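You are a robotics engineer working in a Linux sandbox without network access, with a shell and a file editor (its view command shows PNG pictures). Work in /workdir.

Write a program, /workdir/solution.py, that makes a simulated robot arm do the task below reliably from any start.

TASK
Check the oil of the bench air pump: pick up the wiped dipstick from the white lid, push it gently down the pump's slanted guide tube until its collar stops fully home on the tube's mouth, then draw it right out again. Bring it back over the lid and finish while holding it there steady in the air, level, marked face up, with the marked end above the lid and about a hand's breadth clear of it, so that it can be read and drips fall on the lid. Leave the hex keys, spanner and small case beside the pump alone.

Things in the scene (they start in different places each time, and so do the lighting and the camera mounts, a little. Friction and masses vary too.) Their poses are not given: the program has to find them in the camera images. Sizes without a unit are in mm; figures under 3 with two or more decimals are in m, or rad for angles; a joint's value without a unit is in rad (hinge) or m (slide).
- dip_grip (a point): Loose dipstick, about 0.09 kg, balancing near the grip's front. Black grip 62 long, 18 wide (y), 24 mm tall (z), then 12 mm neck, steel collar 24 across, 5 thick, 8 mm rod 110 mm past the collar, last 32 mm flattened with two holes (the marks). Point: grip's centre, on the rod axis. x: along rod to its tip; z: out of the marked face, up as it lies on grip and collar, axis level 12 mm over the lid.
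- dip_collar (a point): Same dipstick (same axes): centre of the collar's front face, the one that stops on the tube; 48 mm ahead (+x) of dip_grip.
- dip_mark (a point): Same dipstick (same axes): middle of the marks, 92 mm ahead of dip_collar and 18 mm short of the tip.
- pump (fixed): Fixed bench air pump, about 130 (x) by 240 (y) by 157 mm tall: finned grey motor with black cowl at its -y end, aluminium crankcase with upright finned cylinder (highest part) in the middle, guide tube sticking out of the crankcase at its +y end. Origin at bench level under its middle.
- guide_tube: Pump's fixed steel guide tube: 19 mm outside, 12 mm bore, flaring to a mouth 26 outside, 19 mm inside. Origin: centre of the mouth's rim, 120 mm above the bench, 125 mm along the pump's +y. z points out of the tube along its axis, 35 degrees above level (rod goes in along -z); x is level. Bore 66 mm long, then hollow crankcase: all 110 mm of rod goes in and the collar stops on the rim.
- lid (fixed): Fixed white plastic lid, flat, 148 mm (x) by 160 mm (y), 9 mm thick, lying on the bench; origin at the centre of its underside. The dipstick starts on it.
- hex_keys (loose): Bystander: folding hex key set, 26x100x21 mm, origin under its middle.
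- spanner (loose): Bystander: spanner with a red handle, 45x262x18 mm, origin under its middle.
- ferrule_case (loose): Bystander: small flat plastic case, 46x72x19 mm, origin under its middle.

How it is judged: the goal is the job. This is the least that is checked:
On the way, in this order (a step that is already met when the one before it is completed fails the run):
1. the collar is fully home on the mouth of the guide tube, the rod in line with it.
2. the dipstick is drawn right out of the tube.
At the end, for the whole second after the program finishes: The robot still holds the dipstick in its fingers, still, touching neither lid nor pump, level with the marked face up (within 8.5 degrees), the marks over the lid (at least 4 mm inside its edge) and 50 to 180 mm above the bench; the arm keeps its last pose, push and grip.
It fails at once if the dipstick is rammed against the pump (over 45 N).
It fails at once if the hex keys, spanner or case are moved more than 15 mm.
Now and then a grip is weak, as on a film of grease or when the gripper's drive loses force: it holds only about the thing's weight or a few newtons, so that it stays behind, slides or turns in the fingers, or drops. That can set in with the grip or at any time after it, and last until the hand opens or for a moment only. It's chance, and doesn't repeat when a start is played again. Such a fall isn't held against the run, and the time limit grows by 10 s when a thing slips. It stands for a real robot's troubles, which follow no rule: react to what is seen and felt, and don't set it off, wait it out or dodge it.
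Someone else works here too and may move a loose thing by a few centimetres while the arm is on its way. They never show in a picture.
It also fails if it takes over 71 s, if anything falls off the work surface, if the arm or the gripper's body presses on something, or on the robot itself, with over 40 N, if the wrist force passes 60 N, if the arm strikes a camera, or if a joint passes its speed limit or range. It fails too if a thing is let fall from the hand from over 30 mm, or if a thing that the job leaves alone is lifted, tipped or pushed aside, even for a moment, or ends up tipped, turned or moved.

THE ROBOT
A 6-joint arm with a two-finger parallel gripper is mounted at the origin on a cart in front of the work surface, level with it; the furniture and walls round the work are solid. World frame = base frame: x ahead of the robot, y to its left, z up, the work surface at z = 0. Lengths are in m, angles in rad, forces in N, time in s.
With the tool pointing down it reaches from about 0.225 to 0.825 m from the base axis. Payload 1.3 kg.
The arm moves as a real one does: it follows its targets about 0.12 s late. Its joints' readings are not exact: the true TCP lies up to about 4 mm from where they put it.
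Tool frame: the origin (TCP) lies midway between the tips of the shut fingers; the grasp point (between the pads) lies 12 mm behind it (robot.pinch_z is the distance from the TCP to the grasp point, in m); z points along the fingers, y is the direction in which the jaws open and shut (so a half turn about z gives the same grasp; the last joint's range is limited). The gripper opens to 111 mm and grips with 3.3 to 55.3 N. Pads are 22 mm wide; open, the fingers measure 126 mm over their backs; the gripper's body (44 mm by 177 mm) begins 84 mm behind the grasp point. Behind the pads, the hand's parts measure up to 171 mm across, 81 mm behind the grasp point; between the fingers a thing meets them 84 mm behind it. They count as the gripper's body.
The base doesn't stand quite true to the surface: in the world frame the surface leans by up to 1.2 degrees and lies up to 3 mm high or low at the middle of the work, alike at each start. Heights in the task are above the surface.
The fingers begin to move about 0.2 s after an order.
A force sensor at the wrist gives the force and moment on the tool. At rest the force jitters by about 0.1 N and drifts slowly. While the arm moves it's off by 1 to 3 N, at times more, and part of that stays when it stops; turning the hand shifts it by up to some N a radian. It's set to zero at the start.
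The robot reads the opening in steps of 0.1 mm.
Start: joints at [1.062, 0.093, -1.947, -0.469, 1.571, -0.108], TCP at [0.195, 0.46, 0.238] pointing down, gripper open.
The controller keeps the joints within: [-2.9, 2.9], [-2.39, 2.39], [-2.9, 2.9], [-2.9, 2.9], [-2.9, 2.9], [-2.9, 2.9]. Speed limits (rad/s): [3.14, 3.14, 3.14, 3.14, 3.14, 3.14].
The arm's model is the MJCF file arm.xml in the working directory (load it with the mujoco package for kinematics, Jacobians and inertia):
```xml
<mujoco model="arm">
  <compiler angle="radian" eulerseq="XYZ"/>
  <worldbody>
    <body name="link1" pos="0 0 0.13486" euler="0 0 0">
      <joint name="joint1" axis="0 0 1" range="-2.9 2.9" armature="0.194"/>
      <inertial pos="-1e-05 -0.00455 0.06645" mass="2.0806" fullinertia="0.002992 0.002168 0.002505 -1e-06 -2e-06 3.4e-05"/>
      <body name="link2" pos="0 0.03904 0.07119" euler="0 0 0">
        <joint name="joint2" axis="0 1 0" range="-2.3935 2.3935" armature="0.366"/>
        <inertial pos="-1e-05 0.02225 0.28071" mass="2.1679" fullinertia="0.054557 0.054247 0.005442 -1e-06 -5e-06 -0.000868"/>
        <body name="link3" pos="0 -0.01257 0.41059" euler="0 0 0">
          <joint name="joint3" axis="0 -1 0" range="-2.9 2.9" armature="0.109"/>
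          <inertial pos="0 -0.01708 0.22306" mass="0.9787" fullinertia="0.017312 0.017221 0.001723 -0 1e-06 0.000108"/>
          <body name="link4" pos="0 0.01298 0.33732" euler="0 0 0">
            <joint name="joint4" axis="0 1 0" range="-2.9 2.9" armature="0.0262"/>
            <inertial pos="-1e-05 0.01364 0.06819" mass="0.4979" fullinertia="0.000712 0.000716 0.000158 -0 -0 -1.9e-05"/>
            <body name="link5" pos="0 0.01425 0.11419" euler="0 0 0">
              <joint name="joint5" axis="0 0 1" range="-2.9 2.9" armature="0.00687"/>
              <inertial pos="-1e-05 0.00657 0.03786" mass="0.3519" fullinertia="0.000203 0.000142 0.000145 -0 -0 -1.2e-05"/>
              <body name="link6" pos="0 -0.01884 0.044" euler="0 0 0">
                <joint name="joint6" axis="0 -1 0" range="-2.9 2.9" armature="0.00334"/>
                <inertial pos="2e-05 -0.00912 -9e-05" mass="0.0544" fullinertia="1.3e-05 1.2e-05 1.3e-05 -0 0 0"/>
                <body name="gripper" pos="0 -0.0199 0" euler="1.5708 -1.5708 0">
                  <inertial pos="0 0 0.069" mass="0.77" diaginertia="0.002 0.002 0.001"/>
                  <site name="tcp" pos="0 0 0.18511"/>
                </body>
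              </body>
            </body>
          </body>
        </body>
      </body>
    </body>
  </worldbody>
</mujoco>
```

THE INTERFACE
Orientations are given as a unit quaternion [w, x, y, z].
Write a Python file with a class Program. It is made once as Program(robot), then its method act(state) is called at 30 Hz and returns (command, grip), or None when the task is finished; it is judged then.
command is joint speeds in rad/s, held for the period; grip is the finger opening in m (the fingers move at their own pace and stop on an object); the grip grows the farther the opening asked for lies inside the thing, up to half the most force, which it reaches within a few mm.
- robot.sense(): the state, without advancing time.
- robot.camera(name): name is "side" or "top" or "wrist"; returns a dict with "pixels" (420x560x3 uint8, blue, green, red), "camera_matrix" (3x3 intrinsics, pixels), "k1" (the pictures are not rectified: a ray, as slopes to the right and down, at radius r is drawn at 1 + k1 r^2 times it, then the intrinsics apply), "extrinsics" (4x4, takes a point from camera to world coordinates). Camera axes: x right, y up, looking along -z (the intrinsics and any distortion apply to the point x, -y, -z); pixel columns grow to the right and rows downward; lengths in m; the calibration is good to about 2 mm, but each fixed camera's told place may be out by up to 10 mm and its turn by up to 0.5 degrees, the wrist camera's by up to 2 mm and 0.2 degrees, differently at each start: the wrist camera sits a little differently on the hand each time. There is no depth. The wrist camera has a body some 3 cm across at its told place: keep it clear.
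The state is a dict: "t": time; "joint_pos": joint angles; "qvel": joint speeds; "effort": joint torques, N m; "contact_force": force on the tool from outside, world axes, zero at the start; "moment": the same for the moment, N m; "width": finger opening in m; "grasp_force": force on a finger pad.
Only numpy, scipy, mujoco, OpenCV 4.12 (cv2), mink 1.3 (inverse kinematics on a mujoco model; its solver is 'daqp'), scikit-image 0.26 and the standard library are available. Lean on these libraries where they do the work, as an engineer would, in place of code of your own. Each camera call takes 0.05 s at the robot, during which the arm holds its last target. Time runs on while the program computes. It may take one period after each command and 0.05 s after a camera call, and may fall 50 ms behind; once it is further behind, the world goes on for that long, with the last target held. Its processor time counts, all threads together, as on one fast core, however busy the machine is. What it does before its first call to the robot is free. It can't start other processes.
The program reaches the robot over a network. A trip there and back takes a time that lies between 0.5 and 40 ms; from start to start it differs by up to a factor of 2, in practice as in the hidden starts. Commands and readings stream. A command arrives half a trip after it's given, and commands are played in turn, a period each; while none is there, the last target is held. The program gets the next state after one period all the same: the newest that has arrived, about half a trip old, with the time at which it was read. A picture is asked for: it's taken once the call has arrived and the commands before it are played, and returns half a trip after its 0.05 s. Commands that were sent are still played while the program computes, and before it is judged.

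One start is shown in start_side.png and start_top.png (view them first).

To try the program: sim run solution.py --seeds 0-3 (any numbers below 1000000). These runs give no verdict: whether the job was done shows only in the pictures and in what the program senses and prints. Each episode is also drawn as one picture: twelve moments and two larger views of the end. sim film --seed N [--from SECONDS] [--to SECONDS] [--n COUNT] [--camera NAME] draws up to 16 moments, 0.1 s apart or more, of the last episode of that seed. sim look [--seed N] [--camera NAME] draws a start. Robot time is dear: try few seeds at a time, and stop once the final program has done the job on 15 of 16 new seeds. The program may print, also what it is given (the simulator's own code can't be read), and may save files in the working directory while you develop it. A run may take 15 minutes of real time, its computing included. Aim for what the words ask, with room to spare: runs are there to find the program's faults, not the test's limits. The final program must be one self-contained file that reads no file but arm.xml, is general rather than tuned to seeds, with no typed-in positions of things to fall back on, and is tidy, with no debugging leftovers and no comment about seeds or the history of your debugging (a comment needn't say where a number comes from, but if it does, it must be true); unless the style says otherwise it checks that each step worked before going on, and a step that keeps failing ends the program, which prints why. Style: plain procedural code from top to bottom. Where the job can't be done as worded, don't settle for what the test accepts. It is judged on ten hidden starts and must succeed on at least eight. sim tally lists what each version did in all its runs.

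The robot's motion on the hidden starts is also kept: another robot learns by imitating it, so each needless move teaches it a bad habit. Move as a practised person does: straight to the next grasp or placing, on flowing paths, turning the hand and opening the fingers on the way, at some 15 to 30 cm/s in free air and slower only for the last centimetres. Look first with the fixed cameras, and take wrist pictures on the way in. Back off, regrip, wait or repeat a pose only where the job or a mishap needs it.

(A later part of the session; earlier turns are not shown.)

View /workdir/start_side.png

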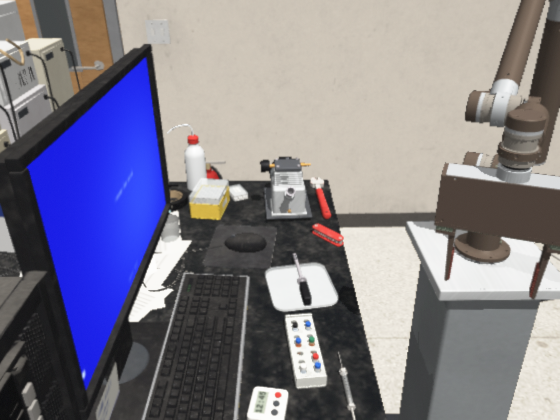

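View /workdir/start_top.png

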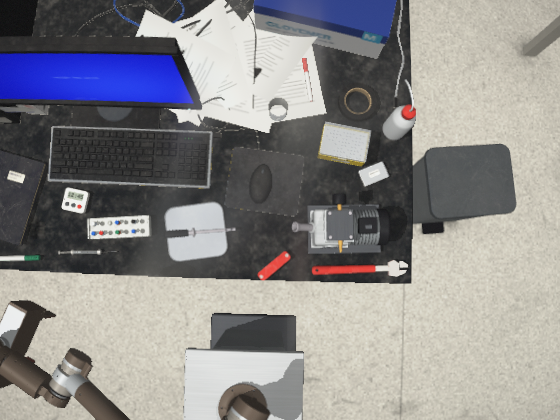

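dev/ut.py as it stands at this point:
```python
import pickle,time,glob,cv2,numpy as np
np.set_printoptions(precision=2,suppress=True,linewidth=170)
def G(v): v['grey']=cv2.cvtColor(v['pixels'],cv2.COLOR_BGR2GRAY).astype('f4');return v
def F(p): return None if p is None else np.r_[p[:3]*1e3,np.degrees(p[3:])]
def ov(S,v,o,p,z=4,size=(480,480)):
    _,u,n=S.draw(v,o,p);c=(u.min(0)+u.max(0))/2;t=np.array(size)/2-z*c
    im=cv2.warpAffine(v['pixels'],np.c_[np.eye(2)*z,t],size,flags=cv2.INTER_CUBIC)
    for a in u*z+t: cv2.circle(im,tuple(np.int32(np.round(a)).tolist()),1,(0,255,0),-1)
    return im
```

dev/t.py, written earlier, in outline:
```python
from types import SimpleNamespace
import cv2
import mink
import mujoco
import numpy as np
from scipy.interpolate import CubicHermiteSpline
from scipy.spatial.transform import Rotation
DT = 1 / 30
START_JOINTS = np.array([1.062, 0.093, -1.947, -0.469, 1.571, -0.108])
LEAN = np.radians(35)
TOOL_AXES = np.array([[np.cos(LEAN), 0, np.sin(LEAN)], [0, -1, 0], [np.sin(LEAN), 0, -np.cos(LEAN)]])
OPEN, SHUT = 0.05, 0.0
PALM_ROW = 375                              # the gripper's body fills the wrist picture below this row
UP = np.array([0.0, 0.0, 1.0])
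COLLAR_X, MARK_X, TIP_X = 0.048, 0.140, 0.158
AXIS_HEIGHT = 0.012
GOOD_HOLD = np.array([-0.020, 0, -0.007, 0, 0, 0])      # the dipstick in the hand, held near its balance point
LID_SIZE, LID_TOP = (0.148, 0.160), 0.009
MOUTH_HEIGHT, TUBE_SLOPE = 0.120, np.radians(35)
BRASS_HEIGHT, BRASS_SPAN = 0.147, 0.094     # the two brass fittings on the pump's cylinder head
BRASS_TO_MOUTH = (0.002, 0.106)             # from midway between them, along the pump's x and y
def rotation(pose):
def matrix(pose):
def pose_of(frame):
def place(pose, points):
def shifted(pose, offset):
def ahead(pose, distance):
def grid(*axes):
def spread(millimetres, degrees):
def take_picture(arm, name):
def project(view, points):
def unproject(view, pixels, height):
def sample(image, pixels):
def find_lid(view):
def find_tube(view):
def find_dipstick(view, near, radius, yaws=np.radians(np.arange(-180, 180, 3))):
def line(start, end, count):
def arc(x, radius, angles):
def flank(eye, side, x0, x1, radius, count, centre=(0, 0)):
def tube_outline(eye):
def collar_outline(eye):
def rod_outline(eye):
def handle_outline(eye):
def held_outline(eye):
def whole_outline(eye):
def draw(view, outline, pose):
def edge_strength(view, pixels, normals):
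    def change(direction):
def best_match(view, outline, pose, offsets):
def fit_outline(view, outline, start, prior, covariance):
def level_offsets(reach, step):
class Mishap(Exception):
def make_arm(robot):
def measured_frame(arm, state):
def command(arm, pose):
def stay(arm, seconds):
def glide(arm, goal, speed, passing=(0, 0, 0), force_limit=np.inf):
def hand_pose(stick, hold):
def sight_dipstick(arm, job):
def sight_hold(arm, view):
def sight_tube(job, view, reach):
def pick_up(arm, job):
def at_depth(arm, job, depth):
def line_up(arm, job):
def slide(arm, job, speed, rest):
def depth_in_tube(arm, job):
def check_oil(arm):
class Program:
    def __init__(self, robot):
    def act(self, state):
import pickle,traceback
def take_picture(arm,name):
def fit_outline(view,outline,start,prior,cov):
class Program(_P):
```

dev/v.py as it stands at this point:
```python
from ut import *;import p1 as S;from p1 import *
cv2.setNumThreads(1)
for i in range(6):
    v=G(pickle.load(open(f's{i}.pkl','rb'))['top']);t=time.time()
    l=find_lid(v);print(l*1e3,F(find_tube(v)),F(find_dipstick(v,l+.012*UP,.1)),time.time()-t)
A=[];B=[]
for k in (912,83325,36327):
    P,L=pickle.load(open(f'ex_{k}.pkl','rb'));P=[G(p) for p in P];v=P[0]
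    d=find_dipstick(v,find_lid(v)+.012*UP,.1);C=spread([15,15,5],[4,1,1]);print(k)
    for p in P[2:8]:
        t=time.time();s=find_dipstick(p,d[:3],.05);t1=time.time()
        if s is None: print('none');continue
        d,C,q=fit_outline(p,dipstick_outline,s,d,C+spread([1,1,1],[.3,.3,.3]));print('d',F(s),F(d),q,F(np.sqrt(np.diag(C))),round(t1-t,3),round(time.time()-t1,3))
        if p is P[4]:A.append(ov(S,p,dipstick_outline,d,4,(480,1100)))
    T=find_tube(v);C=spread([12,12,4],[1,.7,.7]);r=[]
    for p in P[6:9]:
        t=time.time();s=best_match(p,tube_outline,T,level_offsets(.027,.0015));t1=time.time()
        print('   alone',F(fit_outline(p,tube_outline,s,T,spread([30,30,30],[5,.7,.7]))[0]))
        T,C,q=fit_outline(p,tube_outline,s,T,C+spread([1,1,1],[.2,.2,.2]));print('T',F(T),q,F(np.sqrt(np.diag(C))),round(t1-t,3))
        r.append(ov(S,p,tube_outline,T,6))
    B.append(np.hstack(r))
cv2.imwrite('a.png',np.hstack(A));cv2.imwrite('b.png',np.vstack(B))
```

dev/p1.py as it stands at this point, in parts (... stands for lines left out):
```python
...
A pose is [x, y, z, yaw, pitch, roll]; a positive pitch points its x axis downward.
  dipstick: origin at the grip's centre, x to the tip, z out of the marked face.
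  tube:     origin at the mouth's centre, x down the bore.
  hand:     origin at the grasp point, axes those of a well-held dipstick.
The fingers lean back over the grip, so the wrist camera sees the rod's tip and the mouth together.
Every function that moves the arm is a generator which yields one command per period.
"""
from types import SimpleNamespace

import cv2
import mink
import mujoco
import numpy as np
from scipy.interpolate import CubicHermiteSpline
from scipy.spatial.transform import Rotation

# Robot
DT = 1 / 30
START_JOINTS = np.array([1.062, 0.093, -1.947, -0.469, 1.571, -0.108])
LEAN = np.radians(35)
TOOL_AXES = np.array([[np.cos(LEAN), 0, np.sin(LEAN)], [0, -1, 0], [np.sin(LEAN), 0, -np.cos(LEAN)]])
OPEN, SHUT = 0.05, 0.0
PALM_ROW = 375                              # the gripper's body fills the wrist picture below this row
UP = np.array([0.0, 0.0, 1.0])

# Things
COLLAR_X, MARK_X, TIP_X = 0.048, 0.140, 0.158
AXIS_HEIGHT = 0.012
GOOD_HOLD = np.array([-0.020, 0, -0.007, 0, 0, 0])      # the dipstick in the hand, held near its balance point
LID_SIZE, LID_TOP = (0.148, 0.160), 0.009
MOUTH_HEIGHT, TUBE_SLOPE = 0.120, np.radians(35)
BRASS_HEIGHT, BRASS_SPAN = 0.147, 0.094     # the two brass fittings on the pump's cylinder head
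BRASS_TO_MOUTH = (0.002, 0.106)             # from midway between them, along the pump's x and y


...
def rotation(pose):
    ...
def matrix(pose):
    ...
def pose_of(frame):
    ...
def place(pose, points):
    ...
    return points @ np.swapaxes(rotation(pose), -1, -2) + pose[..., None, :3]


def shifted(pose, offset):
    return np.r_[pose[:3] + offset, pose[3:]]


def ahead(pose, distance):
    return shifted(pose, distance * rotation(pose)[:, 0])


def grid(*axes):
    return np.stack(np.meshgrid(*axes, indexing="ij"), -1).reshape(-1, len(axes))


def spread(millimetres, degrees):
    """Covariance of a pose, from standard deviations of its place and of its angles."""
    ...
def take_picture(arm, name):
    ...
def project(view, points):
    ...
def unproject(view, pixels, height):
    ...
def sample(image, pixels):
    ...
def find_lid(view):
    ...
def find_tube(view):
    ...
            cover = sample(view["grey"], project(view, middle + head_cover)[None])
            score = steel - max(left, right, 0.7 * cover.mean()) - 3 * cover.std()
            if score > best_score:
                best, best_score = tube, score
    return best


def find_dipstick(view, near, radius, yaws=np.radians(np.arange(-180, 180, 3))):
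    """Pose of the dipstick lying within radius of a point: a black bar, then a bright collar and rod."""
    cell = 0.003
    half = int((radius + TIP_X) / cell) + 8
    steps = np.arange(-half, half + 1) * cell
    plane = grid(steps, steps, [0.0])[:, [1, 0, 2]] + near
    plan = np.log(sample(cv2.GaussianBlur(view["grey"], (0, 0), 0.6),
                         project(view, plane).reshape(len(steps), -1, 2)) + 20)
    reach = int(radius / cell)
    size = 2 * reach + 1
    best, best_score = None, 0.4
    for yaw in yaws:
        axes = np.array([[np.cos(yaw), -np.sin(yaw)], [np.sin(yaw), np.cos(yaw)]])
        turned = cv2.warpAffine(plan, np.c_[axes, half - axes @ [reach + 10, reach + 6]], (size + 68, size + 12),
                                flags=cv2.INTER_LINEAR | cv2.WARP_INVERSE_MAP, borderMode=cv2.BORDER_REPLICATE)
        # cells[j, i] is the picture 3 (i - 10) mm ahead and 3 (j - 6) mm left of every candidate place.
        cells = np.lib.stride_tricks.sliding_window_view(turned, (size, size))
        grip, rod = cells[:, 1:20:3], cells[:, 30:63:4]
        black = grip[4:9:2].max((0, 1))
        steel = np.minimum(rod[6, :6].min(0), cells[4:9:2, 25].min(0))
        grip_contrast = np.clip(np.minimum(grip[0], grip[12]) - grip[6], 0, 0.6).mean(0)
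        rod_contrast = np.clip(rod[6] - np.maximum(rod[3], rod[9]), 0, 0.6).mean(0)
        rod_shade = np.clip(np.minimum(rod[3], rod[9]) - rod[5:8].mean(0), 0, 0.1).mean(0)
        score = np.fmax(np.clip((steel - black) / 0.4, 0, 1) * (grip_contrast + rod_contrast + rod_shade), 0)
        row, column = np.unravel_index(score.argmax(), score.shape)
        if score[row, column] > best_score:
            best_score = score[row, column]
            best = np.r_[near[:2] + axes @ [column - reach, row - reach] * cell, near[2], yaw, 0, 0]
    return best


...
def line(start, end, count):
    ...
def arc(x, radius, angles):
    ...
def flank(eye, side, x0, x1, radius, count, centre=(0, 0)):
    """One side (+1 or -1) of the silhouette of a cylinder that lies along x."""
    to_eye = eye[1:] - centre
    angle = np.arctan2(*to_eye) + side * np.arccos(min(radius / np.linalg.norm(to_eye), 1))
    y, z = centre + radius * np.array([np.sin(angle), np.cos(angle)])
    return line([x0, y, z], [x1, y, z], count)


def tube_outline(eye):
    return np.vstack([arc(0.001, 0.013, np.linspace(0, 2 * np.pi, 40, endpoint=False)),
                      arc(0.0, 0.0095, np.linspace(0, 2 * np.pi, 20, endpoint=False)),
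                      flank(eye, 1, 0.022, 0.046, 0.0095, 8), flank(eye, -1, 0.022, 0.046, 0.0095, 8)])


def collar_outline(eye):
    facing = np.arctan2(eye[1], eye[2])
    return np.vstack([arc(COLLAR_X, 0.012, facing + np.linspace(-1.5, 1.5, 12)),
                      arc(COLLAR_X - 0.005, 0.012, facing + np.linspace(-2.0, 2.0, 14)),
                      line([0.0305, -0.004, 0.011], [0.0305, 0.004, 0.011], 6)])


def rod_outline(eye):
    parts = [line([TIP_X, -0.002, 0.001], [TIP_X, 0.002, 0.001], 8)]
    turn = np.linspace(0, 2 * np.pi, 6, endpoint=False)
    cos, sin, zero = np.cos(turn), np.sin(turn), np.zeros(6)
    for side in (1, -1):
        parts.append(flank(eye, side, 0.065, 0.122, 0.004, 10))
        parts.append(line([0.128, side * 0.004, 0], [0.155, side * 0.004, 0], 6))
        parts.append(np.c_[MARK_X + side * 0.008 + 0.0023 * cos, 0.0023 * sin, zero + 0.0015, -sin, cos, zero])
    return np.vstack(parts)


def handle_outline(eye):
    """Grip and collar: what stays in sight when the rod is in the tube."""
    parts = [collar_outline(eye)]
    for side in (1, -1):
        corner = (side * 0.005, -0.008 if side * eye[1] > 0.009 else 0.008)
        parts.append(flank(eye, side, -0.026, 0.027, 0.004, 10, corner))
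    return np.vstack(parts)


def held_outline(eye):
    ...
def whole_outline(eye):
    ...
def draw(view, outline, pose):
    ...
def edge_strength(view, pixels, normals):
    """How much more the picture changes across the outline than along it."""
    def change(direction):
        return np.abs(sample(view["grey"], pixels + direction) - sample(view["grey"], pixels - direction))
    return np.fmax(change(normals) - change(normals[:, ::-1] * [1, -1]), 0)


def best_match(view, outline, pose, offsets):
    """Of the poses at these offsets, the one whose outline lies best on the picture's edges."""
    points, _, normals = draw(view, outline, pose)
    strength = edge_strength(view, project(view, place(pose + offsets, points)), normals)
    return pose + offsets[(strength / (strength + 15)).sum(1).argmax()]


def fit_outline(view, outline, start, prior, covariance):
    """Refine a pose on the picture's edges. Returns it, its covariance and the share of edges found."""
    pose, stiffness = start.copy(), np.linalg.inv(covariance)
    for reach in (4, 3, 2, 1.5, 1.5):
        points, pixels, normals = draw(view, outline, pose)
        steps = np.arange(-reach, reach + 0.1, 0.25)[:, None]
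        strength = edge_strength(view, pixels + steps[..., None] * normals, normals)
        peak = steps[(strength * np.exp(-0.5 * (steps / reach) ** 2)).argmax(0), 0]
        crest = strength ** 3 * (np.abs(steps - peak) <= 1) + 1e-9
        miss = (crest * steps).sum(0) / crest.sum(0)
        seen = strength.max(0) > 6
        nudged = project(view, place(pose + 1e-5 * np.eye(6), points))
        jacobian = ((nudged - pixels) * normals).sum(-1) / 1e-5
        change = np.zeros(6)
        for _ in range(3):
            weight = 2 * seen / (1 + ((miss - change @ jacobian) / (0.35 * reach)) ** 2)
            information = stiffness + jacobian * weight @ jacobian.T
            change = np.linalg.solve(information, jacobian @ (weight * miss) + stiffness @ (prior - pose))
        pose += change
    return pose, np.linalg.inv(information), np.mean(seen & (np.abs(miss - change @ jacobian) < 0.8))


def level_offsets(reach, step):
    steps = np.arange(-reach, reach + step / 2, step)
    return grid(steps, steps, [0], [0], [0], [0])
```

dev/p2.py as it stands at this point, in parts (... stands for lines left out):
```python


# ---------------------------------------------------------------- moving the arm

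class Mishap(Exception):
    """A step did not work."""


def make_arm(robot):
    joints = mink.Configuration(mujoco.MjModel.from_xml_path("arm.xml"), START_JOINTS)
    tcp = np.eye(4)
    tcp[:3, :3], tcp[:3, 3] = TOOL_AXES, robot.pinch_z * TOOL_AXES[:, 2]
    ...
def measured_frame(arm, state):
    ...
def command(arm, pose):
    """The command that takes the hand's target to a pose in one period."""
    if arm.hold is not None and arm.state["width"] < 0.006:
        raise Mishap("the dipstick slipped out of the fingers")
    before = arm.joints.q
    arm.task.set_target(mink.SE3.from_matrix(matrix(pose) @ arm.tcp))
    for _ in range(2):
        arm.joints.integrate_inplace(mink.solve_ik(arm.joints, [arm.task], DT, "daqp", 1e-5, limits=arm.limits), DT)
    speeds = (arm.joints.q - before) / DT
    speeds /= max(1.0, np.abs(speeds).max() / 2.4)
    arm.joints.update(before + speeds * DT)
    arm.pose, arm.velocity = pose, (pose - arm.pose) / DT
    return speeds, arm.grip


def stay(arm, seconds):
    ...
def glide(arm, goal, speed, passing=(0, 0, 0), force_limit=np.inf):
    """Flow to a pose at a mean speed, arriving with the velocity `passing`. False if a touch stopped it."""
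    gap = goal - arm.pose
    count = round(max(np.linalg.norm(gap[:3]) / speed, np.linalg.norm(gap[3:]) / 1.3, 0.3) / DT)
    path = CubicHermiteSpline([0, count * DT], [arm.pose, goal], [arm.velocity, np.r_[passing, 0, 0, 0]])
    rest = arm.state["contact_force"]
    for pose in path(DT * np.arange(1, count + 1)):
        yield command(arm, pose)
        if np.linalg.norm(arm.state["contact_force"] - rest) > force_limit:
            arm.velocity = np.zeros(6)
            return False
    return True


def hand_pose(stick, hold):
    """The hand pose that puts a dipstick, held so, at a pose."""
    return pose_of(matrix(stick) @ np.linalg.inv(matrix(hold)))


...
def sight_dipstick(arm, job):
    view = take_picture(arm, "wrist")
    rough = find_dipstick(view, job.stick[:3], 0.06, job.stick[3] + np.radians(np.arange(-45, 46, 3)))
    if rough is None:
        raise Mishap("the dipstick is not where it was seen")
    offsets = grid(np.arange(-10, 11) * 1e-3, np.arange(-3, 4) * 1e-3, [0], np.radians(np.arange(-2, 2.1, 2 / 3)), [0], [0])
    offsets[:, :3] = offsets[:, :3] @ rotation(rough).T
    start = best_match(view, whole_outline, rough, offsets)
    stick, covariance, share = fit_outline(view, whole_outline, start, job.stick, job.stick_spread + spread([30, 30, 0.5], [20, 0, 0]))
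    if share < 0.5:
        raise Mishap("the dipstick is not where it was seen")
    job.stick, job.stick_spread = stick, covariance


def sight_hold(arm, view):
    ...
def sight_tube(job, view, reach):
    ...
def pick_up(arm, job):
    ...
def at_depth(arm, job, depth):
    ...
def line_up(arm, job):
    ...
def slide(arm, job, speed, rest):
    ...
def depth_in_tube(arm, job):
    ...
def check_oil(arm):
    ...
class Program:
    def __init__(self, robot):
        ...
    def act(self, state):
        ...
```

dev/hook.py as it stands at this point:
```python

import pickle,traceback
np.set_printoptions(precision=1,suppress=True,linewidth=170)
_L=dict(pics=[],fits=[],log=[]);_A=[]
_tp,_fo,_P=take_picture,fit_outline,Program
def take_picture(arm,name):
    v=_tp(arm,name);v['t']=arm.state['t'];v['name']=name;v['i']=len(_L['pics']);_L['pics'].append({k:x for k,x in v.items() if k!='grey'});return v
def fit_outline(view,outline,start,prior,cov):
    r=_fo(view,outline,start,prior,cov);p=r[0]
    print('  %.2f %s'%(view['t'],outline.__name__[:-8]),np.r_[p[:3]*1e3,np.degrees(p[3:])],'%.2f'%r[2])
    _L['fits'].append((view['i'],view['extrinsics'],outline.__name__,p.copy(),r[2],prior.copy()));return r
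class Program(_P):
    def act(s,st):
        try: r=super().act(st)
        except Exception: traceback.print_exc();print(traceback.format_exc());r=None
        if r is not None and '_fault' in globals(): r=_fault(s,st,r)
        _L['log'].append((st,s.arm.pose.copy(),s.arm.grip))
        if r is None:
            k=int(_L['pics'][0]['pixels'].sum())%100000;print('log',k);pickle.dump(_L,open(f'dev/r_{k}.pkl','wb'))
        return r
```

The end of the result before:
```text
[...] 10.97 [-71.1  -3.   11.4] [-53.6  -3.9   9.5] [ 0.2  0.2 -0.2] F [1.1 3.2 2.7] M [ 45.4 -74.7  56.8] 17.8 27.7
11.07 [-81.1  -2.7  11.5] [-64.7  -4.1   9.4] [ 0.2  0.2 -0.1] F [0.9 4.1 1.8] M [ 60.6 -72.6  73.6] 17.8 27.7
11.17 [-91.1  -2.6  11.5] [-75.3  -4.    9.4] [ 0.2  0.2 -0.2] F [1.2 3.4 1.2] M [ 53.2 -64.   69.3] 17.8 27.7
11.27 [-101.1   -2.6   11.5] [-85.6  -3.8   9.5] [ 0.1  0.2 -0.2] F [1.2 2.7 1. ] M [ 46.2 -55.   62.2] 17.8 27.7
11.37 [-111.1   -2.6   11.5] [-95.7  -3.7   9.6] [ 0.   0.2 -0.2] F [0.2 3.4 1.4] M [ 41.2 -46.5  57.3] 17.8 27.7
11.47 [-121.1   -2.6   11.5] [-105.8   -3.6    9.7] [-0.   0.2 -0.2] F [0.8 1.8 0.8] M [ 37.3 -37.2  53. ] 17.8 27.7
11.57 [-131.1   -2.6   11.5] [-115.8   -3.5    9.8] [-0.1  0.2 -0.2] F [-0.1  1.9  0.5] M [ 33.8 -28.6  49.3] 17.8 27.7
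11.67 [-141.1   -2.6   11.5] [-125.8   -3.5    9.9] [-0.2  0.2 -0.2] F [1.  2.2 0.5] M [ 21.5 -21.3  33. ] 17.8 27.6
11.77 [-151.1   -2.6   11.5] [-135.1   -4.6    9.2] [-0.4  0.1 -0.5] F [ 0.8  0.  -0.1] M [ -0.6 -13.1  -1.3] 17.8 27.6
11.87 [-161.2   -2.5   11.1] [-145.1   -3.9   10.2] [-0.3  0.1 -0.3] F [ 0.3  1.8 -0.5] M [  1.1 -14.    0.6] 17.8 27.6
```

```bash
cd /workdir/dev; cat > v.py <<'E'
from ut import *;import t as S;from t import *
from scipy.optimize import least_squares
np.set_printoptions(precision=2)
D={912:107.1,83325:106.2,36327:106.1,3101:107.7}
Ls={k:pickle.load(open(f'r_{k}.pkl','rb')) for k in D}
def mk(ro,xo,ri,rt):
    return lambda eye: np.vstack([arc(xo, ro, np.linspace(0, 2 * np.pi, 40, endpoint=False)),
                      arc(0.0, ri, np.linspace(0, 2 * np.pi, 20, endpoint=False)),
                      flank(eye, 1, 0.022, 0.046, rt, 8), flank(eye, -1, 0.022, 0.046, rt, 8)])
B=[]
for par in [(13,1,9.5,9.5),(12.8,1,9.5,9.5),(12.8,0.5,9.5,9.4),(12.8,0,9.4,9.4),(12.7,0.5,9.3,9.3)]:
  o=mk(*np.array(par)*1e-3);print(par)
  for k,L in Ls.items():
    P=[G(p) for p in L['pics']];T0=[f[3] for f in L['fits'] if f[2]=='tube_outline'][-1];R=rotation(T0)
    T=find_tube(P[0]);C=spread([12,12,5],[1,.5,.1]);al=[]
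    for p in (P[5],P[6]):
        s=best_match(p,o,T,level_offsets(.027,.0015))
        T,C,q=S._fo(p,o,s,T,C+spread([1,1,1],[.2]*3));al+=[(S._fo(p,o,T,T,spread([50]*3,[1,.5,.1]))[0]-T0)[:3]@R*1e3,round(q,2)]
    print(k,round(D[k]-110,1),(T-T0)[:3]@R*1e3,*al)
    if par[3]==9.3: B.append(np.vstack([ov(S,P[i],o,T,7) for i in(5,6,7)]))
cv2.imwrite('b.png',np.hstack(B))
E
python v.py
```

View /workdir/dev/b.png

```text
(13, 1, 9.5, 9.5)
912 -2.9 [ 0. -0. -0.] [ 5.37 -0.23 -1.57] 0.8 [-2.34  0.1   2.2 ] 0.78
83325 -3.8 [ 0. -0.  0.] [ 6.54 -0.43 -0.83] 0.72 [ 1.15 -0.03 -1.38] 0.58
36327 -3.9 [ 0. -0. -0.] [ 4.01 -0.13  0.46] 0.87 [ 6.67 -0.32 -7.23] 0.58
3101 -2.3 [-0.  0. -0.] [ 3.13 -0.58 -0.98] 0.78 [-1.36  0.    1.25] 0.78
(12.8, 1, 9.5, 9.5)
912 -2.9 [-1.39  0.08  1.35] [ 1.6  -0.09 -0.35] 0.86 [-4.48  0.2   4.26] 0.79
83325 -3.8 [-1.34  0.04  1.06] [ 2.06 -0.41  0.5 ] 0.74 [ 2.04  0.01 -2.8 ] 0.58
36327 -3.9 [-1.32 -0.    1.3 ] [-0.01 -0.02  1.86] 0.87 [ 5.11 -0.34 -5.67] 0.57
3101 -2.3 [-1.68  0.04  1.52] [-0.97 -0.41  0.39] 0.79 [-3.62  0.06  3.36] 0.79
(12.8, 0.5, 9.5, 9.4)
912 -2.9 [-1.02  0.12  1.43] [ 1.95 -0.11 -0.33] 0.84 [-4.17  0.23  4.34] 0.83
83325 -3.8 [-0.84 -0.15  1.15] [ 3.75 -0.36  0.13] 0.66 [ 4.96 -0.37 -5.43] 0.51
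36327 -3.9 [-0.8  -0.08  1.07] [ 0.21 -0.03  1.9 ] 0.87 [ 4.49 -0.4  -4.43] 0.58
3101 -2.3 [-1.01  0.07  1.2 ] [-0.54 -0.41  0.35] 0.82 [-3.1   0.09  3.24] 0.79
(12.8, 0, 9.4, 9.4)
912 -2.9 [-0.29  0.12  1.21] [ 1.93 -0.11 -0.2 ] 0.82 [-3.7   0.23  4.35] 0.8
83325 -3.8 [-0.23  0.    0.99] [ 4.8  -0.44 -0.06] 0.71 [ 5.03  0.01 -4.9 ] 0.55
36327 -3.9 [-0.39 -0.07  1.  ] [ 0.04 -0.01  2.08] 0.87 [ 4.88 -0.41 -4.34] 0.54
3101 -2.3 [-0.25  0.05  0.84] [ 0.18 -0.43  0.31] 0.79 [-2.08  0.06  2.72] 0.7
(12.7, 0.5, 9.3, 9.3)
912 -2.9 [-2.12  0.13  2.5 ] [-0.69 -0.03  0.57] 0.84 [-5.77  0.29  5.92] 0.79
83325 -3.8 [-1.51  0.11  1.66] [ 1.06 -0.41  0.99] 0.72 [ 2.41  0.06 -2.8 ] 0.54
36327 -3.9 [-1.83  0.    2.14] [-2.8   0.06  2.94] 0.88 [ 2.8  -0.3  -2.75] 0.55
3101 -2.3 [-2.18  0.08  2.39] [-2.98 -0.32  1.26] 0.8 [-4.56  0.09  4.68] 0.78
```

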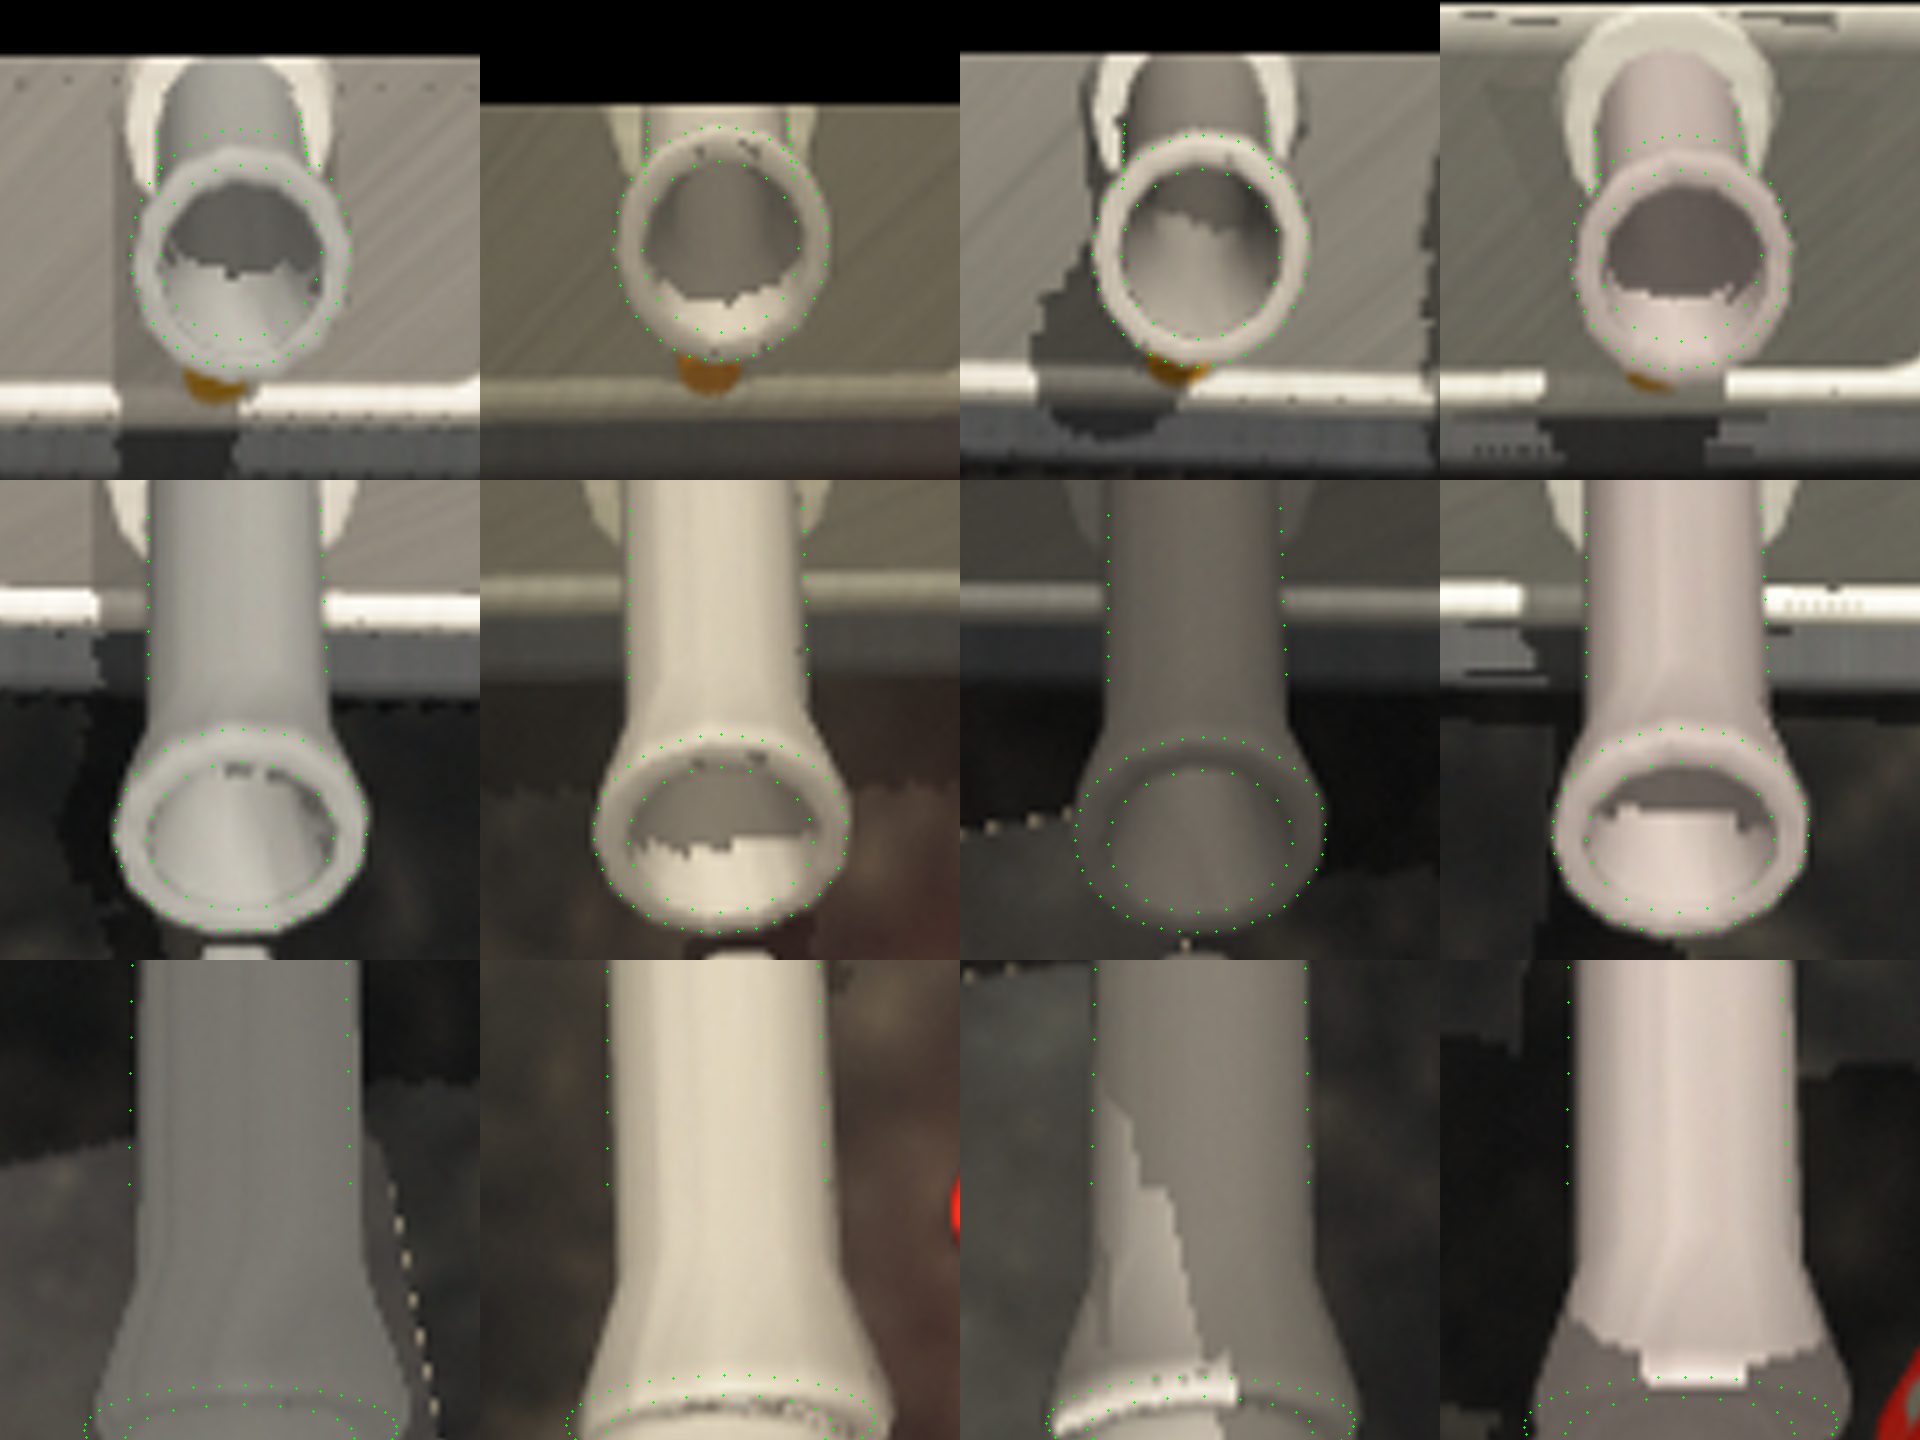

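```bash
cd /workdir/dev; python - <<'E'
s=open('p1.py').read()
a=s.index('def tube_outline');b=s.index('def collar_outline')
s=s[:a]+'''def tube_outline(eye):
    """The lip is rounded, so its visible edge lies a little inside and behind the nominal rim."""
    return np.vstack([arc(0.0012, 0.0127, np.linspace(0, 2 * np.pi, 40, endpoint=False)),
                      arc(0.0, 0.0094, np.linspace(0, 2 * np.pi, 20, endpoint=False)),
                      flank(eye, 1, 0.022, 0.046, 0.0094, 8), flank(eye, -1, 0.022, 0.046, 0.0094, 8)])


'''+s[b:]
a=s.index('def rod_outline');b=s.index('def handle_outline')
s=s[:a]+'''def marks_outline(_eye):
    """The tip and the two holes."""
    turn = np.linspace(0, 2 * np.pi, 8, endpoint=False)
    cos, sin, zero = np.cos(turn), np.sin(turn), np.zeros(8)
    holes = [np.c_[MARK_X + x + 0.0023 * cos, 0.0023 * sin, zero + 0.0015, -sin, cos, zero] for x in (-0.008, 0.008)]
    return np.vstack(holes + [line([TIP_X, -0.002, 0.001], [TIP_X, 0.002, 0.001], 8)])


def rod_outline(eye):
    parts = [marks_outline(eye)]
    for side in (1, -1):
        parts.append(flank(eye, side, 0.065, 0.122, 0.004, 10))
        parts.append(line([0.128, side * 0.004, 0], [0.155, side * 0.004, 0], 6))
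    return np.vstack(parts)


'''+s[b:]
s=s.replace('Returns it, its covariance and the share of edges found.','Returns it with its covariance.')
s=s.replace('''np.linalg.inv(information), np.mean(seen & (np.abs(miss - change @ jacobian) < 0.8))
''','''np.linalg.inv(information)


def share_seen(view, outline, pose):
    """The share of the outline that lies on edges of the picture."""
    _, pixels, normals = draw(view, outline, pose)
    strength = edge_strength(view, pixels + np.linspace(-2, 2, 9)[:, None, None] * normals, normals)
    return np.mean(strength[3:6].max(0) > np.maximum(0.7 * strength.max(0), 5))
''')
a=s.index('def level_offsets')
s=s[:a]+'''def offsets(x=(0,), y=(0,), z=(0,), yaw=(0,), pitch=(0,)):
    """Every combination of these changes to a pose, given in millimetres and degrees."""
    return grid(x, y, z, yaw, pitch, [0]) * np.repeat([1e-3, np.pi / 180], 3)


def within(reach, step):
    return np.arange(-reach, reach + step / 2, step)
'''
s=s.replace('''def best_match(view, outline, pose, offsets):
    """Of the poses at these offsets, the one whose outline lies best on the picture's edges."""
    points, _, normals = draw(view, outline, pose)
    strength = edge_strength(view, project(view, place(pose + offsets, points)), normals)
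    return pose + offsets[(strength / (strength + 15)).sum(1).argmax()]''','''def best_match(view, outline, poses):
    """Of many similar poses, the one whose outline lies best on the picture's edges."""
    points, _, normals = draw(view, outline, poses.mean(0))
    strength = edge_strength(view, project(view, place(poses, points)), normals)
    return poses[(strength / (strength + 15)).sum(1).argmax()]''')
s=s.replace('''def ahead(pose, distance):
    return shifted(pose, distance * rotation(pose)[:, 0])''','''def ahead(pose, distance):
    """The pose (or each of many poses) moved along its own x axis."""
    moved = pose.copy()
    moved[..., :3] += distance * rotation(pose)[..., 0]
    return moved''')
s=s.replace("AXIS_HEIGHT = 0.012\n","ROD_LENGTH = TIP_X - COLLAR_X\nGRIP_WIDTH = 0.018\nAXIS_HEIGHT = 0.012\n").replace("OPEN, SHUT = 0.05, 0.0\n","OPEN, SHUT = 0.05, 0.0\nFIRM_GRIP = 12.0\n")
open('p1.py','w').write(s)
E
cat > p2.py <<'E'


# ---------------------------------------------------------------- sightings

class Mishap(Exception):
    """A step did not work."""


def sight_lying(job, view, radius, yaws):
    """Update the pose of the dipstick where it lies. True if it was seen."""
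    rough = find_dipstick(view, job.stick[:3], radius, yaws)
    if rough is None:
        return False
    changes = offsets(x=within(10, 1), y=within(2, 1), yaw=within(2, 2 / 3))
    changes[:, :3] = changes[:, :3] @ rotation(rough).T
    start = best_match(view, whole_outline, rough + changes)
    prior = np.r_[start[:2], job.stick[2], start[3], job.stick[4:]]
    stick, covariance = fit_outline(view, whole_outline, start, prior,
                                    job.stick_spread + spread([30, 30, 0.5], [20, 0, 0]))
    if share_seen(view, whole_outline, stick) < 0.45:
        return False
    job.stick, job.stick_spread = stick, covariance
    return True


def sight_in_tube(job, view):
    """Update the pose of the dipstick if it is seen resting in the tube, its grip sagging in the loose bore."""
    sagged = ahead(job.tube, 0.04) - offsets(pitch=[4])[0]
    poses = np.array([ahead(sagged, depth - 0.04 - TIP_X) for depth in np.arange(0.03, ROD_LENGTH + 0.005, 0.001)])
    sideways = offsets(y=within(3, 1))
    sideways[:, :3] = sideways[:, :3] @ rotation(sagged).T
    start = best_match(view, handle_outline, (poses[:, None] + sideways).reshape(-1, 6))
    stick, _ = fit_outline(view, handle_outline, start, start, spread([3, 3, 1], [2, 1, 0.1]))
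    if share_seen(view, handle_outline, stick) < 0.4:
        return False
    job.stick = stick
    return True


def sight_tube(job, view, reach):
    """Update the tube's pose, searching `reach` millimetres round it. True if it was seen."""
    start = best_match(view, tube_outline, job.tube + offsets(x=within(reach, 1.5), y=within(reach, 1.5)))
    tube, covariance = fit_outline(view, tube_outline, start, job.tube, job.tube_spread + spread([1] * 3, [0.2] * 3))
    if share_seen(view, tube_outline, tube) < 0.4:
        return False
    job.tube, job.tube_spread = tube, covariance
    return True


def sight_hold(arm, view):
    """Update the dipstick's pose in the hand. Returns how far its collar or tip has moved there."""
    view = dict(view, extrinsics=arm.camera)
    start = best_match(view, held_outline, arm.hold + offsets(x=within(3, 1), pitch=within(4, 0.5)))
    hold, _ = fit_outline(view, held_outline, start, arm.hold, spread([3, 1, 0.3], [1, 3, 0.1]))
    if share_seen(view, marks_outline, hold) < 0.6 or share_seen(view, collar_outline, hold) < 0.4:
        start = best_match(view, collar_outline, arm.hold + offsets(x=np.arange(-12, 40), z=np.arange(-16, 25, 4),
                                                                    pitch=np.arange(-20, 81, 10)))
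        start = best_match(view, held_outline, ahead(ahead(start, COLLAR_X) + offsets(
            x=within(2, 1), yaw=within(1, 0.5), pitch=within(30, 0.5)), -COLLAR_X))
        hold, _ = fit_outline(view, held_outline, start, start, spread([8, 1, 8], [1, 10, 0.1]))
        if share_seen(view, held_outline, hold) < 0.5:
            raise Mishap("the dipstick is not seen properly in the fingers")
    ends = np.array([[COLLAR_X, 0, 0], [TIP_X, 0, 0]])
    moved = np.linalg.norm(place(hold, ends) - place(arm.hold, ends), axis=1).max()
    arm.hold = hold
    return moved


def check_hold(arm, view, tolerance=0.005):
    if sight_hold(arm, view) > tolerance:
        raise Mishap("the dipstick has slipped in the fingers")
    if arm.state["grasp_force"] < FIRM_GRIP:
        raise Mishap("the grip has gone weak")


def holds_firm_in_tube(arm):
    """With the rod hidden in the tube, see by the collar whether the grip has slid, and allow for it."""
    view = dict(take_picture(arm, "wrist"), extrinsics=arm.camera)
    hold = best_match(view, collar_outline, arm.hold + offsets(x=np.arange(-14, 45, 0.5), y=within(1, 0.5)))
    slid = (abs(hold[0] - arm.hold[0]) > 0.003
            and share_seen(view, collar_outline, hold) > share_seen(view, collar_outline, arm.hold) + 0.15)
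    if slid:
        arm.hold = hold
    return not slid and arm.state["grasp_force"] > FIRM_GRIP


# ---------------------------------------------------------------- moving the arm

def make_arm(robot):
    """`pose` is the hand's target; `camera` and `hold` place the wrist camera and the dipstick in the hand."""
    joints = mink.Configuration(mujoco.MjModel.from_xml_path("arm.xml"), START_JOINTS)
    tcp = np.eye(4)
    tcp[:3, :3], tcp[:3, 3] = TOOL_AXES, robot.pinch_z * TOOL_AXES[:, 2]
    pose = pose_of(joints.get_transform_frame_to_world("tcp", "site").as_matrix() @ np.linalg.inv(tcp))
    return SimpleNamespace(robot=robot, state=None, recent=deque(maxlen=8), joints=joints, tcp=tcp,
                           readings=mink.Configuration(joints.model), task=mink.FrameTask("tcp", "site", 1.0, 0.3),
                           limits=[mink.ConfigurationLimit(joints.model, min_distance_from_limits=0.05)],
                           pose=pose, velocity=np.zeros(6), grip=OPEN, camera=None, hold=None)


def measured_frame(arm, state):
    arm.readings.update(state["joint_pos"])
    return arm.readings.get_transform_frame_to_world("tcp", "site").as_matrix() @ np.linalg.inv(arm.tcp)


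def felt(arm, count):
    """Force and moment at the wrist, averaged over the last readings."""
    return np.mean([np.r_[state["contact_force"], state["moment"]] for state in list(arm.recent)[-count:]], axis=0)


def command(arm, pose):
    """The command that takes the hand's target to a pose in one period."""
    if arm.hold is not None and arm.state["width"] < 0.006:
        arm.hold = None
        raise Mishap("the dipstick has slipped out of the fingers")
    before = arm.joints.q
    arm.task.set_target(mink.SE3.from_matrix(matrix(pose) @ arm.tcp))
    for _ in range(2):
        arm.joints.integrate_inplace(mink.solve_ik(arm.joints, [arm.task], DT, "daqp", 1e-5, limits=arm.limits), DT)
    speeds = (arm.joints.q - before) / DT
    speeds /= max(1.0, np.abs(speeds).max() / 2.4)
    arm.joints.update(before + speeds * DT)
    arm.pose, arm.velocity = pose, (pose - arm.pose) / DT
    return speeds, arm.grip


def stay(arm, seconds):
    for _ in range(round(seconds / DT)):
        yield command(arm, arm.pose)


def glide(arm, goal, speed, passing=(0, 0, 0), force_limit=np.inf):
    """Flow to a pose at a mean speed, arriving with the velocity `passing`. False if a touch stopped it."""
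    gap = goal - arm.pose
    count = round(max(np.linalg.norm(gap[:3]) / speed, np.linalg.norm(gap[3:]) / 1.3, 0.3) / DT)
    path = CubicHermiteSpline([0, count * DT], [arm.pose, goal], [arm.velocity, np.r_[passing, 0, 0, 0]])
    rest = felt(arm, 4)
    for pose in path(DT * np.arange(1, count + 1)):
        yield command(arm, pose)
        if np.linalg.norm((felt(arm, 1) - rest)[:3]) > force_limit:
            arm.velocity = np.zeros(6)
            return False
    return True


def lower(arm, goal, speed):
    """Glide down to a pose; on a touch, come to rest just above it."""
    if not (yield from glide(arm, goal, speed, force_limit=8)):
        yield from glide(arm, np.r_[measured_frame(arm, arm.state)[:3, 3] + 0.002 * UP, arm.pose[3:]], 0.1)


def hand_pose(stick, hold):
    """The hand pose that puts a dipstick, held so, at a pose."""
    return pose_of(matrix(stick) @ np.linalg.inv(matrix(hold)))


def at_depth(arm, job, depth):
    """The hand pose with the rod on the tube's axis and its tip this far past the mouth."""
    return hand_pose(ahead(job.tube, depth - TIP_X), arm.hold)


def tip_depth(arm, job):
    tip = measured_frame(arm, arm.state) @ matrix(arm.hold) @ [TIP_X, 0, 0, 1]
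    return (tip[:3] - job.tube[:3]) @ rotation(job.tube)[:, 0]


def slide(arm, job, speed, yielding):
    """One period along the tube. The wall's push is read from the moment, which is steadier than the force."""
    axes = rotation(job.tube)
    moment = (felt(arm, 2) - job.free_load)[3:] @ axes
    push = np.array([moment[2], -moment[1]]) / WRIST_TO_BORE
    give = yielding * np.sign(push) * np.clip(0.003 * (np.abs(push) - 0.7), 0, 0.006)
    now = arm.velocity[:3] @ axes[:, 0]
    speed = np.clip(speed, now - 0.3 * DT, now + 0.3 * DT)
    return command(arm, shifted(arm.pose, axes @ np.r_[speed, give] * DT))


# ---------------------------------------------------------------- the steps

def close_on_dipstick(arm, job):
    """Shut the fingers, check that they have the grip, and note where it should lie in them."""
    arm.grip = SHUT
    for _ in range(30):
        yield command(arm, arm.pose)
        if all(state["grasp_force"] > FIRM_GRIP for state in list(arm.recent)[-3:]):
            break
    else:
        raise Mishap("the grip is weak")
    if abs(arm.state["width"] - GRIP_WIDTH) > 0.003:
        raise Mishap("the fingers did not close on the grip's sides")
    view = take_picture(arm, "wrist")
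    to_hand = np.linalg.inv(measured_frame(arm, arm.state))
    arm.camera = to_hand @ view["extrinsics"]
    arm.hold = pose_of(to_hand @ matrix(job.stick)) * [1, 0, 1, 0, 1, 0]
    view = dict(view, extrinsics=arm.camera)
    outline = collar_outline if job.in_tube else held_outline
    start = best_match(view, outline, arm.hold + offsets(x=within(4, 0.5), y=within(3, 0.5)))
    arm.hold, _ = fit_outline(view, outline, start, arm.hold, spread([4, 3, 2], [0.5, 1, 0.1]))


def pick_up(arm, job):
    """Come in along the fingers, correcting the aim from wrist pictures, then grasp and lift."""
    distance, speed, passing = 0.13, 0.24, 0.16
    for _ in range(5):
        grasp = hand_pose(job.stick, GOOD_HOLD)
        inward = rotation(grasp) @ TOOL_AXES[:, 2]
        yield from glide(arm, shifted(grasp, -distance * inward), speed, passing * inward)
        if not sight_lying(job, take_picture(arm, "wrist"), 0.06, job.stick[3] + np.radians(within(42, 3))):
            raise Mishap("the dipstick is not where it was seen")
        change = hand_pose(job.stick, GOOD_HOLD) - grasp
        if distance > 0.05:
            distance, speed, passing = 0.045, 0.13, 0.08
        elif np.linalg.norm(change[:3]) > 0.01 or abs(change[3]) > 0.15:
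            passing = 0.03
        else:
            break
    else:
        raise Mishap("the dipstick does not lie still")
    if job.lying_place is None:
        job.lying_place = job.stick
    yield from lower(arm, hand_pose(job.stick, GOOD_HOLD), 0.06)
    yield from close_on_dipstick(arm, job)
    yield from glide(arm, shifted(arm.pose, 0.05 * UP), 0.1, 0.17 * UP)
    check_hold(arm, take_picture(arm, "wrist"))


def line_up(arm, job):
    """Swing up to the tube's axis, sighting the mouth from two directions on the way."""
    axes = rotation(job.tube)
    tip = ahead(job.tube, -0.075)
    tip[4] = np.radians(14)
    yield from glide(arm, hand_pose(ahead(tip, -TIP_X), arm.hold), 0.17, axes @ [0, 0, 0.11])
    view = take_picture(arm, "wrist")
    check_hold(arm, view)
    seen = sight_tube(job, view, 27)
    yield from glide(arm, at_depth(arm, job, -0.035), 0.08, 0.05 * axes[:, 0])
    yield from glide(arm, at_depth(arm, job, -0.017), 0.045, 0.035 * axes[:, 0])
    view = take_picture(arm, "wrist")
    check_hold(arm, view)
    if not (seen and sight_tube(job, view, 9) or sight_tube(job, view, 27)):
        raise Mishap("the tube's mouth is not seen")
    job.free_load = felt(arm, 8)
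    yield from glide(arm, at_depth(arm, job, -0.003), 0.035, 0.035 * axes[:, 0], force_limit=6)


def push_home(arm, job):
    """Slide in until a light push no longer advances the rod. True if the collar is then at the mouth."""
    axis = rotation(job.tube)[:, 0]
    pressed = []
    for _ in range(round(8 / DT)):
        depth = tip_depth(arm, job)
        resistance = (job.free_load - felt(arm, 2))[:3] @ axis
        pressed = pressed + [depth] if resistance > 2.5 else []
        stopped = len(pressed) > 9 and depth - pressed[-10] < 0.0005
        if stopped or depth > ROD_LENGTH + 0.012:
            break
        speed = np.interp(depth, [0.01, 0.025, 0.075, 0.1], [0.035, 0.08, 0.08, 0.012])
        yield slide(arm, job, speed * np.clip(1.25 - resistance / 4, -0.2, 1), depth < ROD_LENGTH - 0.006)
    firm = holds_firm_in_tube(arm)
    at_mouth = tip_depth(arm, job) > ROD_LENGTH - 0.005
    if at_mouth and not (firm and stopped):
        raise Mishap("the grip gave way in the tube")
    return at_mouth


def draw_back(arm, job, depth):
    """Slide outward until the tip is no deeper than this."""
    for _ in range(round(4 / DT)):
        if tip_depth(arm, job) < depth:
            return
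        if (felt(arm, 2) - job.free_load)[:3] @ rotation(job.tube)[:, 0] > 20:
            break
        yield slide(arm, job, -0.1, tip_depth(arm, job) < ROD_LENGTH - 0.01)
    raise Mishap("the dipstick sticks in the tube")


def dip(arm, job):
    """Push the rod in as far as it goes and draw it right out again."""
    job.in_tube = True
    job.dipped = (yield from push_home(arm, job)) or job.dipped
    yield from draw_back(arm, job, 0.075)
    if job.dipped and not holds_firm_in_tube(arm):
        yield from push_home(arm, job)
        raise Mishap("the grip gave way in the tube")
    yield from draw_back(arm, job, -0.012)
    job.in_tube = False
    check_hold(arm, take_picture(arm, "wrist"), tolerance=0.018)
    if not job.dipped:
        print("The rod stopped short of home; lining up again.")


def present(arm, job):
    """Hold the marks level over the middle of the lid, and check that the dipstick stays put in the fingers."""
    reading = ahead(np.r_[job.lid + READING_HEIGHT * UP, job.tube[3], 0, 0], -MARK_X)
    yield from glide(arm, hand_pose(reading, arm.hold), 0.17)
    yield from stay(arm, 0.5)
    check_hold(arm, take_picture(arm, "wrist"))
    yield from stay(arm, DT)


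# ---------------------------------------------------------------- after a mishap

def lay_down(arm, job):
    """Put the dipstick back where it first lay. If it droops, its tip lands first and it turns level."""
    pitch = np.clip(-arm.hold[4], -0.15, 0.5)
    droop = arm.hold[4] + pitch
    tip = shifted(ahead(job.lying_place, TIP_X - 0.04 * np.sin(droop)), 0.02 * UP)
    tip[4] = droop
    yield from glide(arm, hand_pose(ahead(tip, -TIP_X), arm.hold), 0.16, -0.05 * UP)
    goal = hand_pose(job.lying_place, arm.hold)
    goal[3:] = job.lying_place[3], pitch, 0
    goal[2] = max(goal[2], job.lying_place[2] - GOOD_HOLD[2])
    yield from lower(arm, goal, 0.04 + 0.04 * np.sin(droop))


def let_go(arm):
    arm.grip, arm.hold = OPEN, None
    yield from glide(arm, arm.pose + 0.1 * arm.velocity, 0.2)
    yield from stay(arm, 0.4)


def search(arm, job):
    """Find a dipstick that was let go or lost, stepping back for a wider view if need be."""
    job.stick = np.r_[arm.pose[:2], job.lid[2] + AXIS_HEIGHT - 0.004, arm.pose[3], 0, 0]
    job.stick_spread = spread([30, 30, 8], [20, 4, 0.1])
    lookouts = [None, np.r_[arm.pose[:2], 0.24, job.tube[3], 0.4, 0],
                ahead(np.r_[job.lid[:2], 0.22, job.tube[3], 0.3, 0], -0.14)]
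    for lookout in lookouts:
        if lookout is not None:
            yield from glide(arm, lookout, 0.18)
        view = take_picture(arm, "wrist")
        for radius, turn in ((0.07, 45), (0.18, 60), (0.18, 180)):
            if sight_lying(job, view, radius, job.stick[3] + np.radians(within(turn, 3))):
                return True
    return False


def recover(arm, job):
    """Rest the dipstick in the tube or on the lid, open the hand and find it again. True if it was found."""
    if arm.hold is not None and not job.in_tube:
        try:
            yield from lay_down(arm, job)
        except Mishap as mishap:
            print(f"While laying it down, {mishap}.")
    yield from let_go(arm)
    job.in_tube = job.in_tube and sight_in_tube(job, take_picture(arm, "wrist"))
    return job.in_tube or (yield from search(arm, job))


def regrip_in_tube(arm, job):
    yield from glide(arm, hand_pose(job.stick, GOOD_HOLD), 0.06, force_limit=8)
    yield from close_on_dipstick(arm, job)
    yield from glide(arm, at_depth(arm, job, min(tip_depth(arm, job), ROD_LENGTH - 0.002)), 0.02)


# ---------------------------------------------------------------- the job

def check_oil(arm):
    view = take_picture(arm, "top")
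    lid, tube = find_lid(view), find_tube(view)
    if lid is None or tube is None:
        print(f"Stopped: the {'lid' if lid is None else 'pump'} is not seen.")
        return
    stick = find_dipstick(view, lid + AXIS_HEIGHT * UP, 0.1, np.radians(within(180, 3)))
    if stick is None:
        print("Stopped: the dipstick is not seen on the lid.")
        return
    job = SimpleNamespace(lid=lid, tube=tube, tube_spread=spread([12, 12, 4], [1, 0.5, 0.1]),
                          stick=stick, stick_spread=spread([15, 15, 6], [4, 0.5, 0.1]),
                          lying_place=None, free_load=None, in_tube=False, dipped=False)

    for _ in range(TRIES):
        try:
            if job.in_tube:
                yield from regrip_in_tube(arm, job)
                yield from dip(arm, job)
            else:
                yield from pick_up(arm, job)
            for _ in range(3):
                if not job.dipped:
                    yield from line_up(arm, job)
                    yield from dip(arm, job)
            if not job.dipped:
                print("Stopped: the rod will not go home in the tube.")
                return
            yield from present(arm, job)
            print("Done: the dipstick went home, came out and is held over the lid.")
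            return
        except Mishap as mishap:
            print(f"At {arm.state['t']:.1f} s, {mishap}.")
            if not (yield from recover(arm, job)):
                print("Stopped: the dipstick cannot be found.")
                return
    print(f"Stopped: the job failed {TRIES} times.")


class Program:
    def __init__(self, robot):
        cv2.setNumThreads(1)
        self.arm = make_arm(robot)
        self.script = check_oil(self.arm)

    def act(self, state):
        self.arm.state = state
        self.arm.recent.append(state)
        return next(self.script, None)
E
sed -i 's/^from types import/from collections import deque\nfrom types import/; s/, yaws=np.radians(np.arange(-180, 180, 3)))/, yaws)/; s/^FIRM_GRIP = 12.0/FIRM_GRIP = 12.0\nWRIST_TO_BORE = 0.2                         # lever, along the rod, of a sideways push from the tube/' p1.py
sed -i 's/^\(BRASS_TO_MOUTH.*\)/\1\n\n# Job\nREADING_HEIGHT = 0.09                       # a hand'"'"'s breadth over the lid\nTRIES = 5/' p1.py
python - <<'E'
s=open('hook.py').read()
s=s.replace("p=r[0]\n","p=r[0]\n").replace(",'%.2f'%r[2])",")").replace("r[2],prior","0,prior")
s=s.replace("class Program(_P)","""_ss=share_seen
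def share_seen(v,o,p):
    r=_ss(v,o,p);print('      ~%s %.2f'%(o.__name__[:-8],r),'x=%.1f'%(p[0]*1e3) if o is collar_outline else '');return r
class Program(_P)""")
open('hook.py','w').write(s)
E
cat > go.sh <<'E'
cd /workdir/dev; cat p1.py p2.py hook.py $2 > t.py; cd ..; sim run dev/t.py --seeds $1 | perl -0pe 's/ *\n +~/ ~/g' | grep -v -e drawn -e printed
E
bash go.sh 2-7
```

```text
go.sh: line 1: perl: command not found
```

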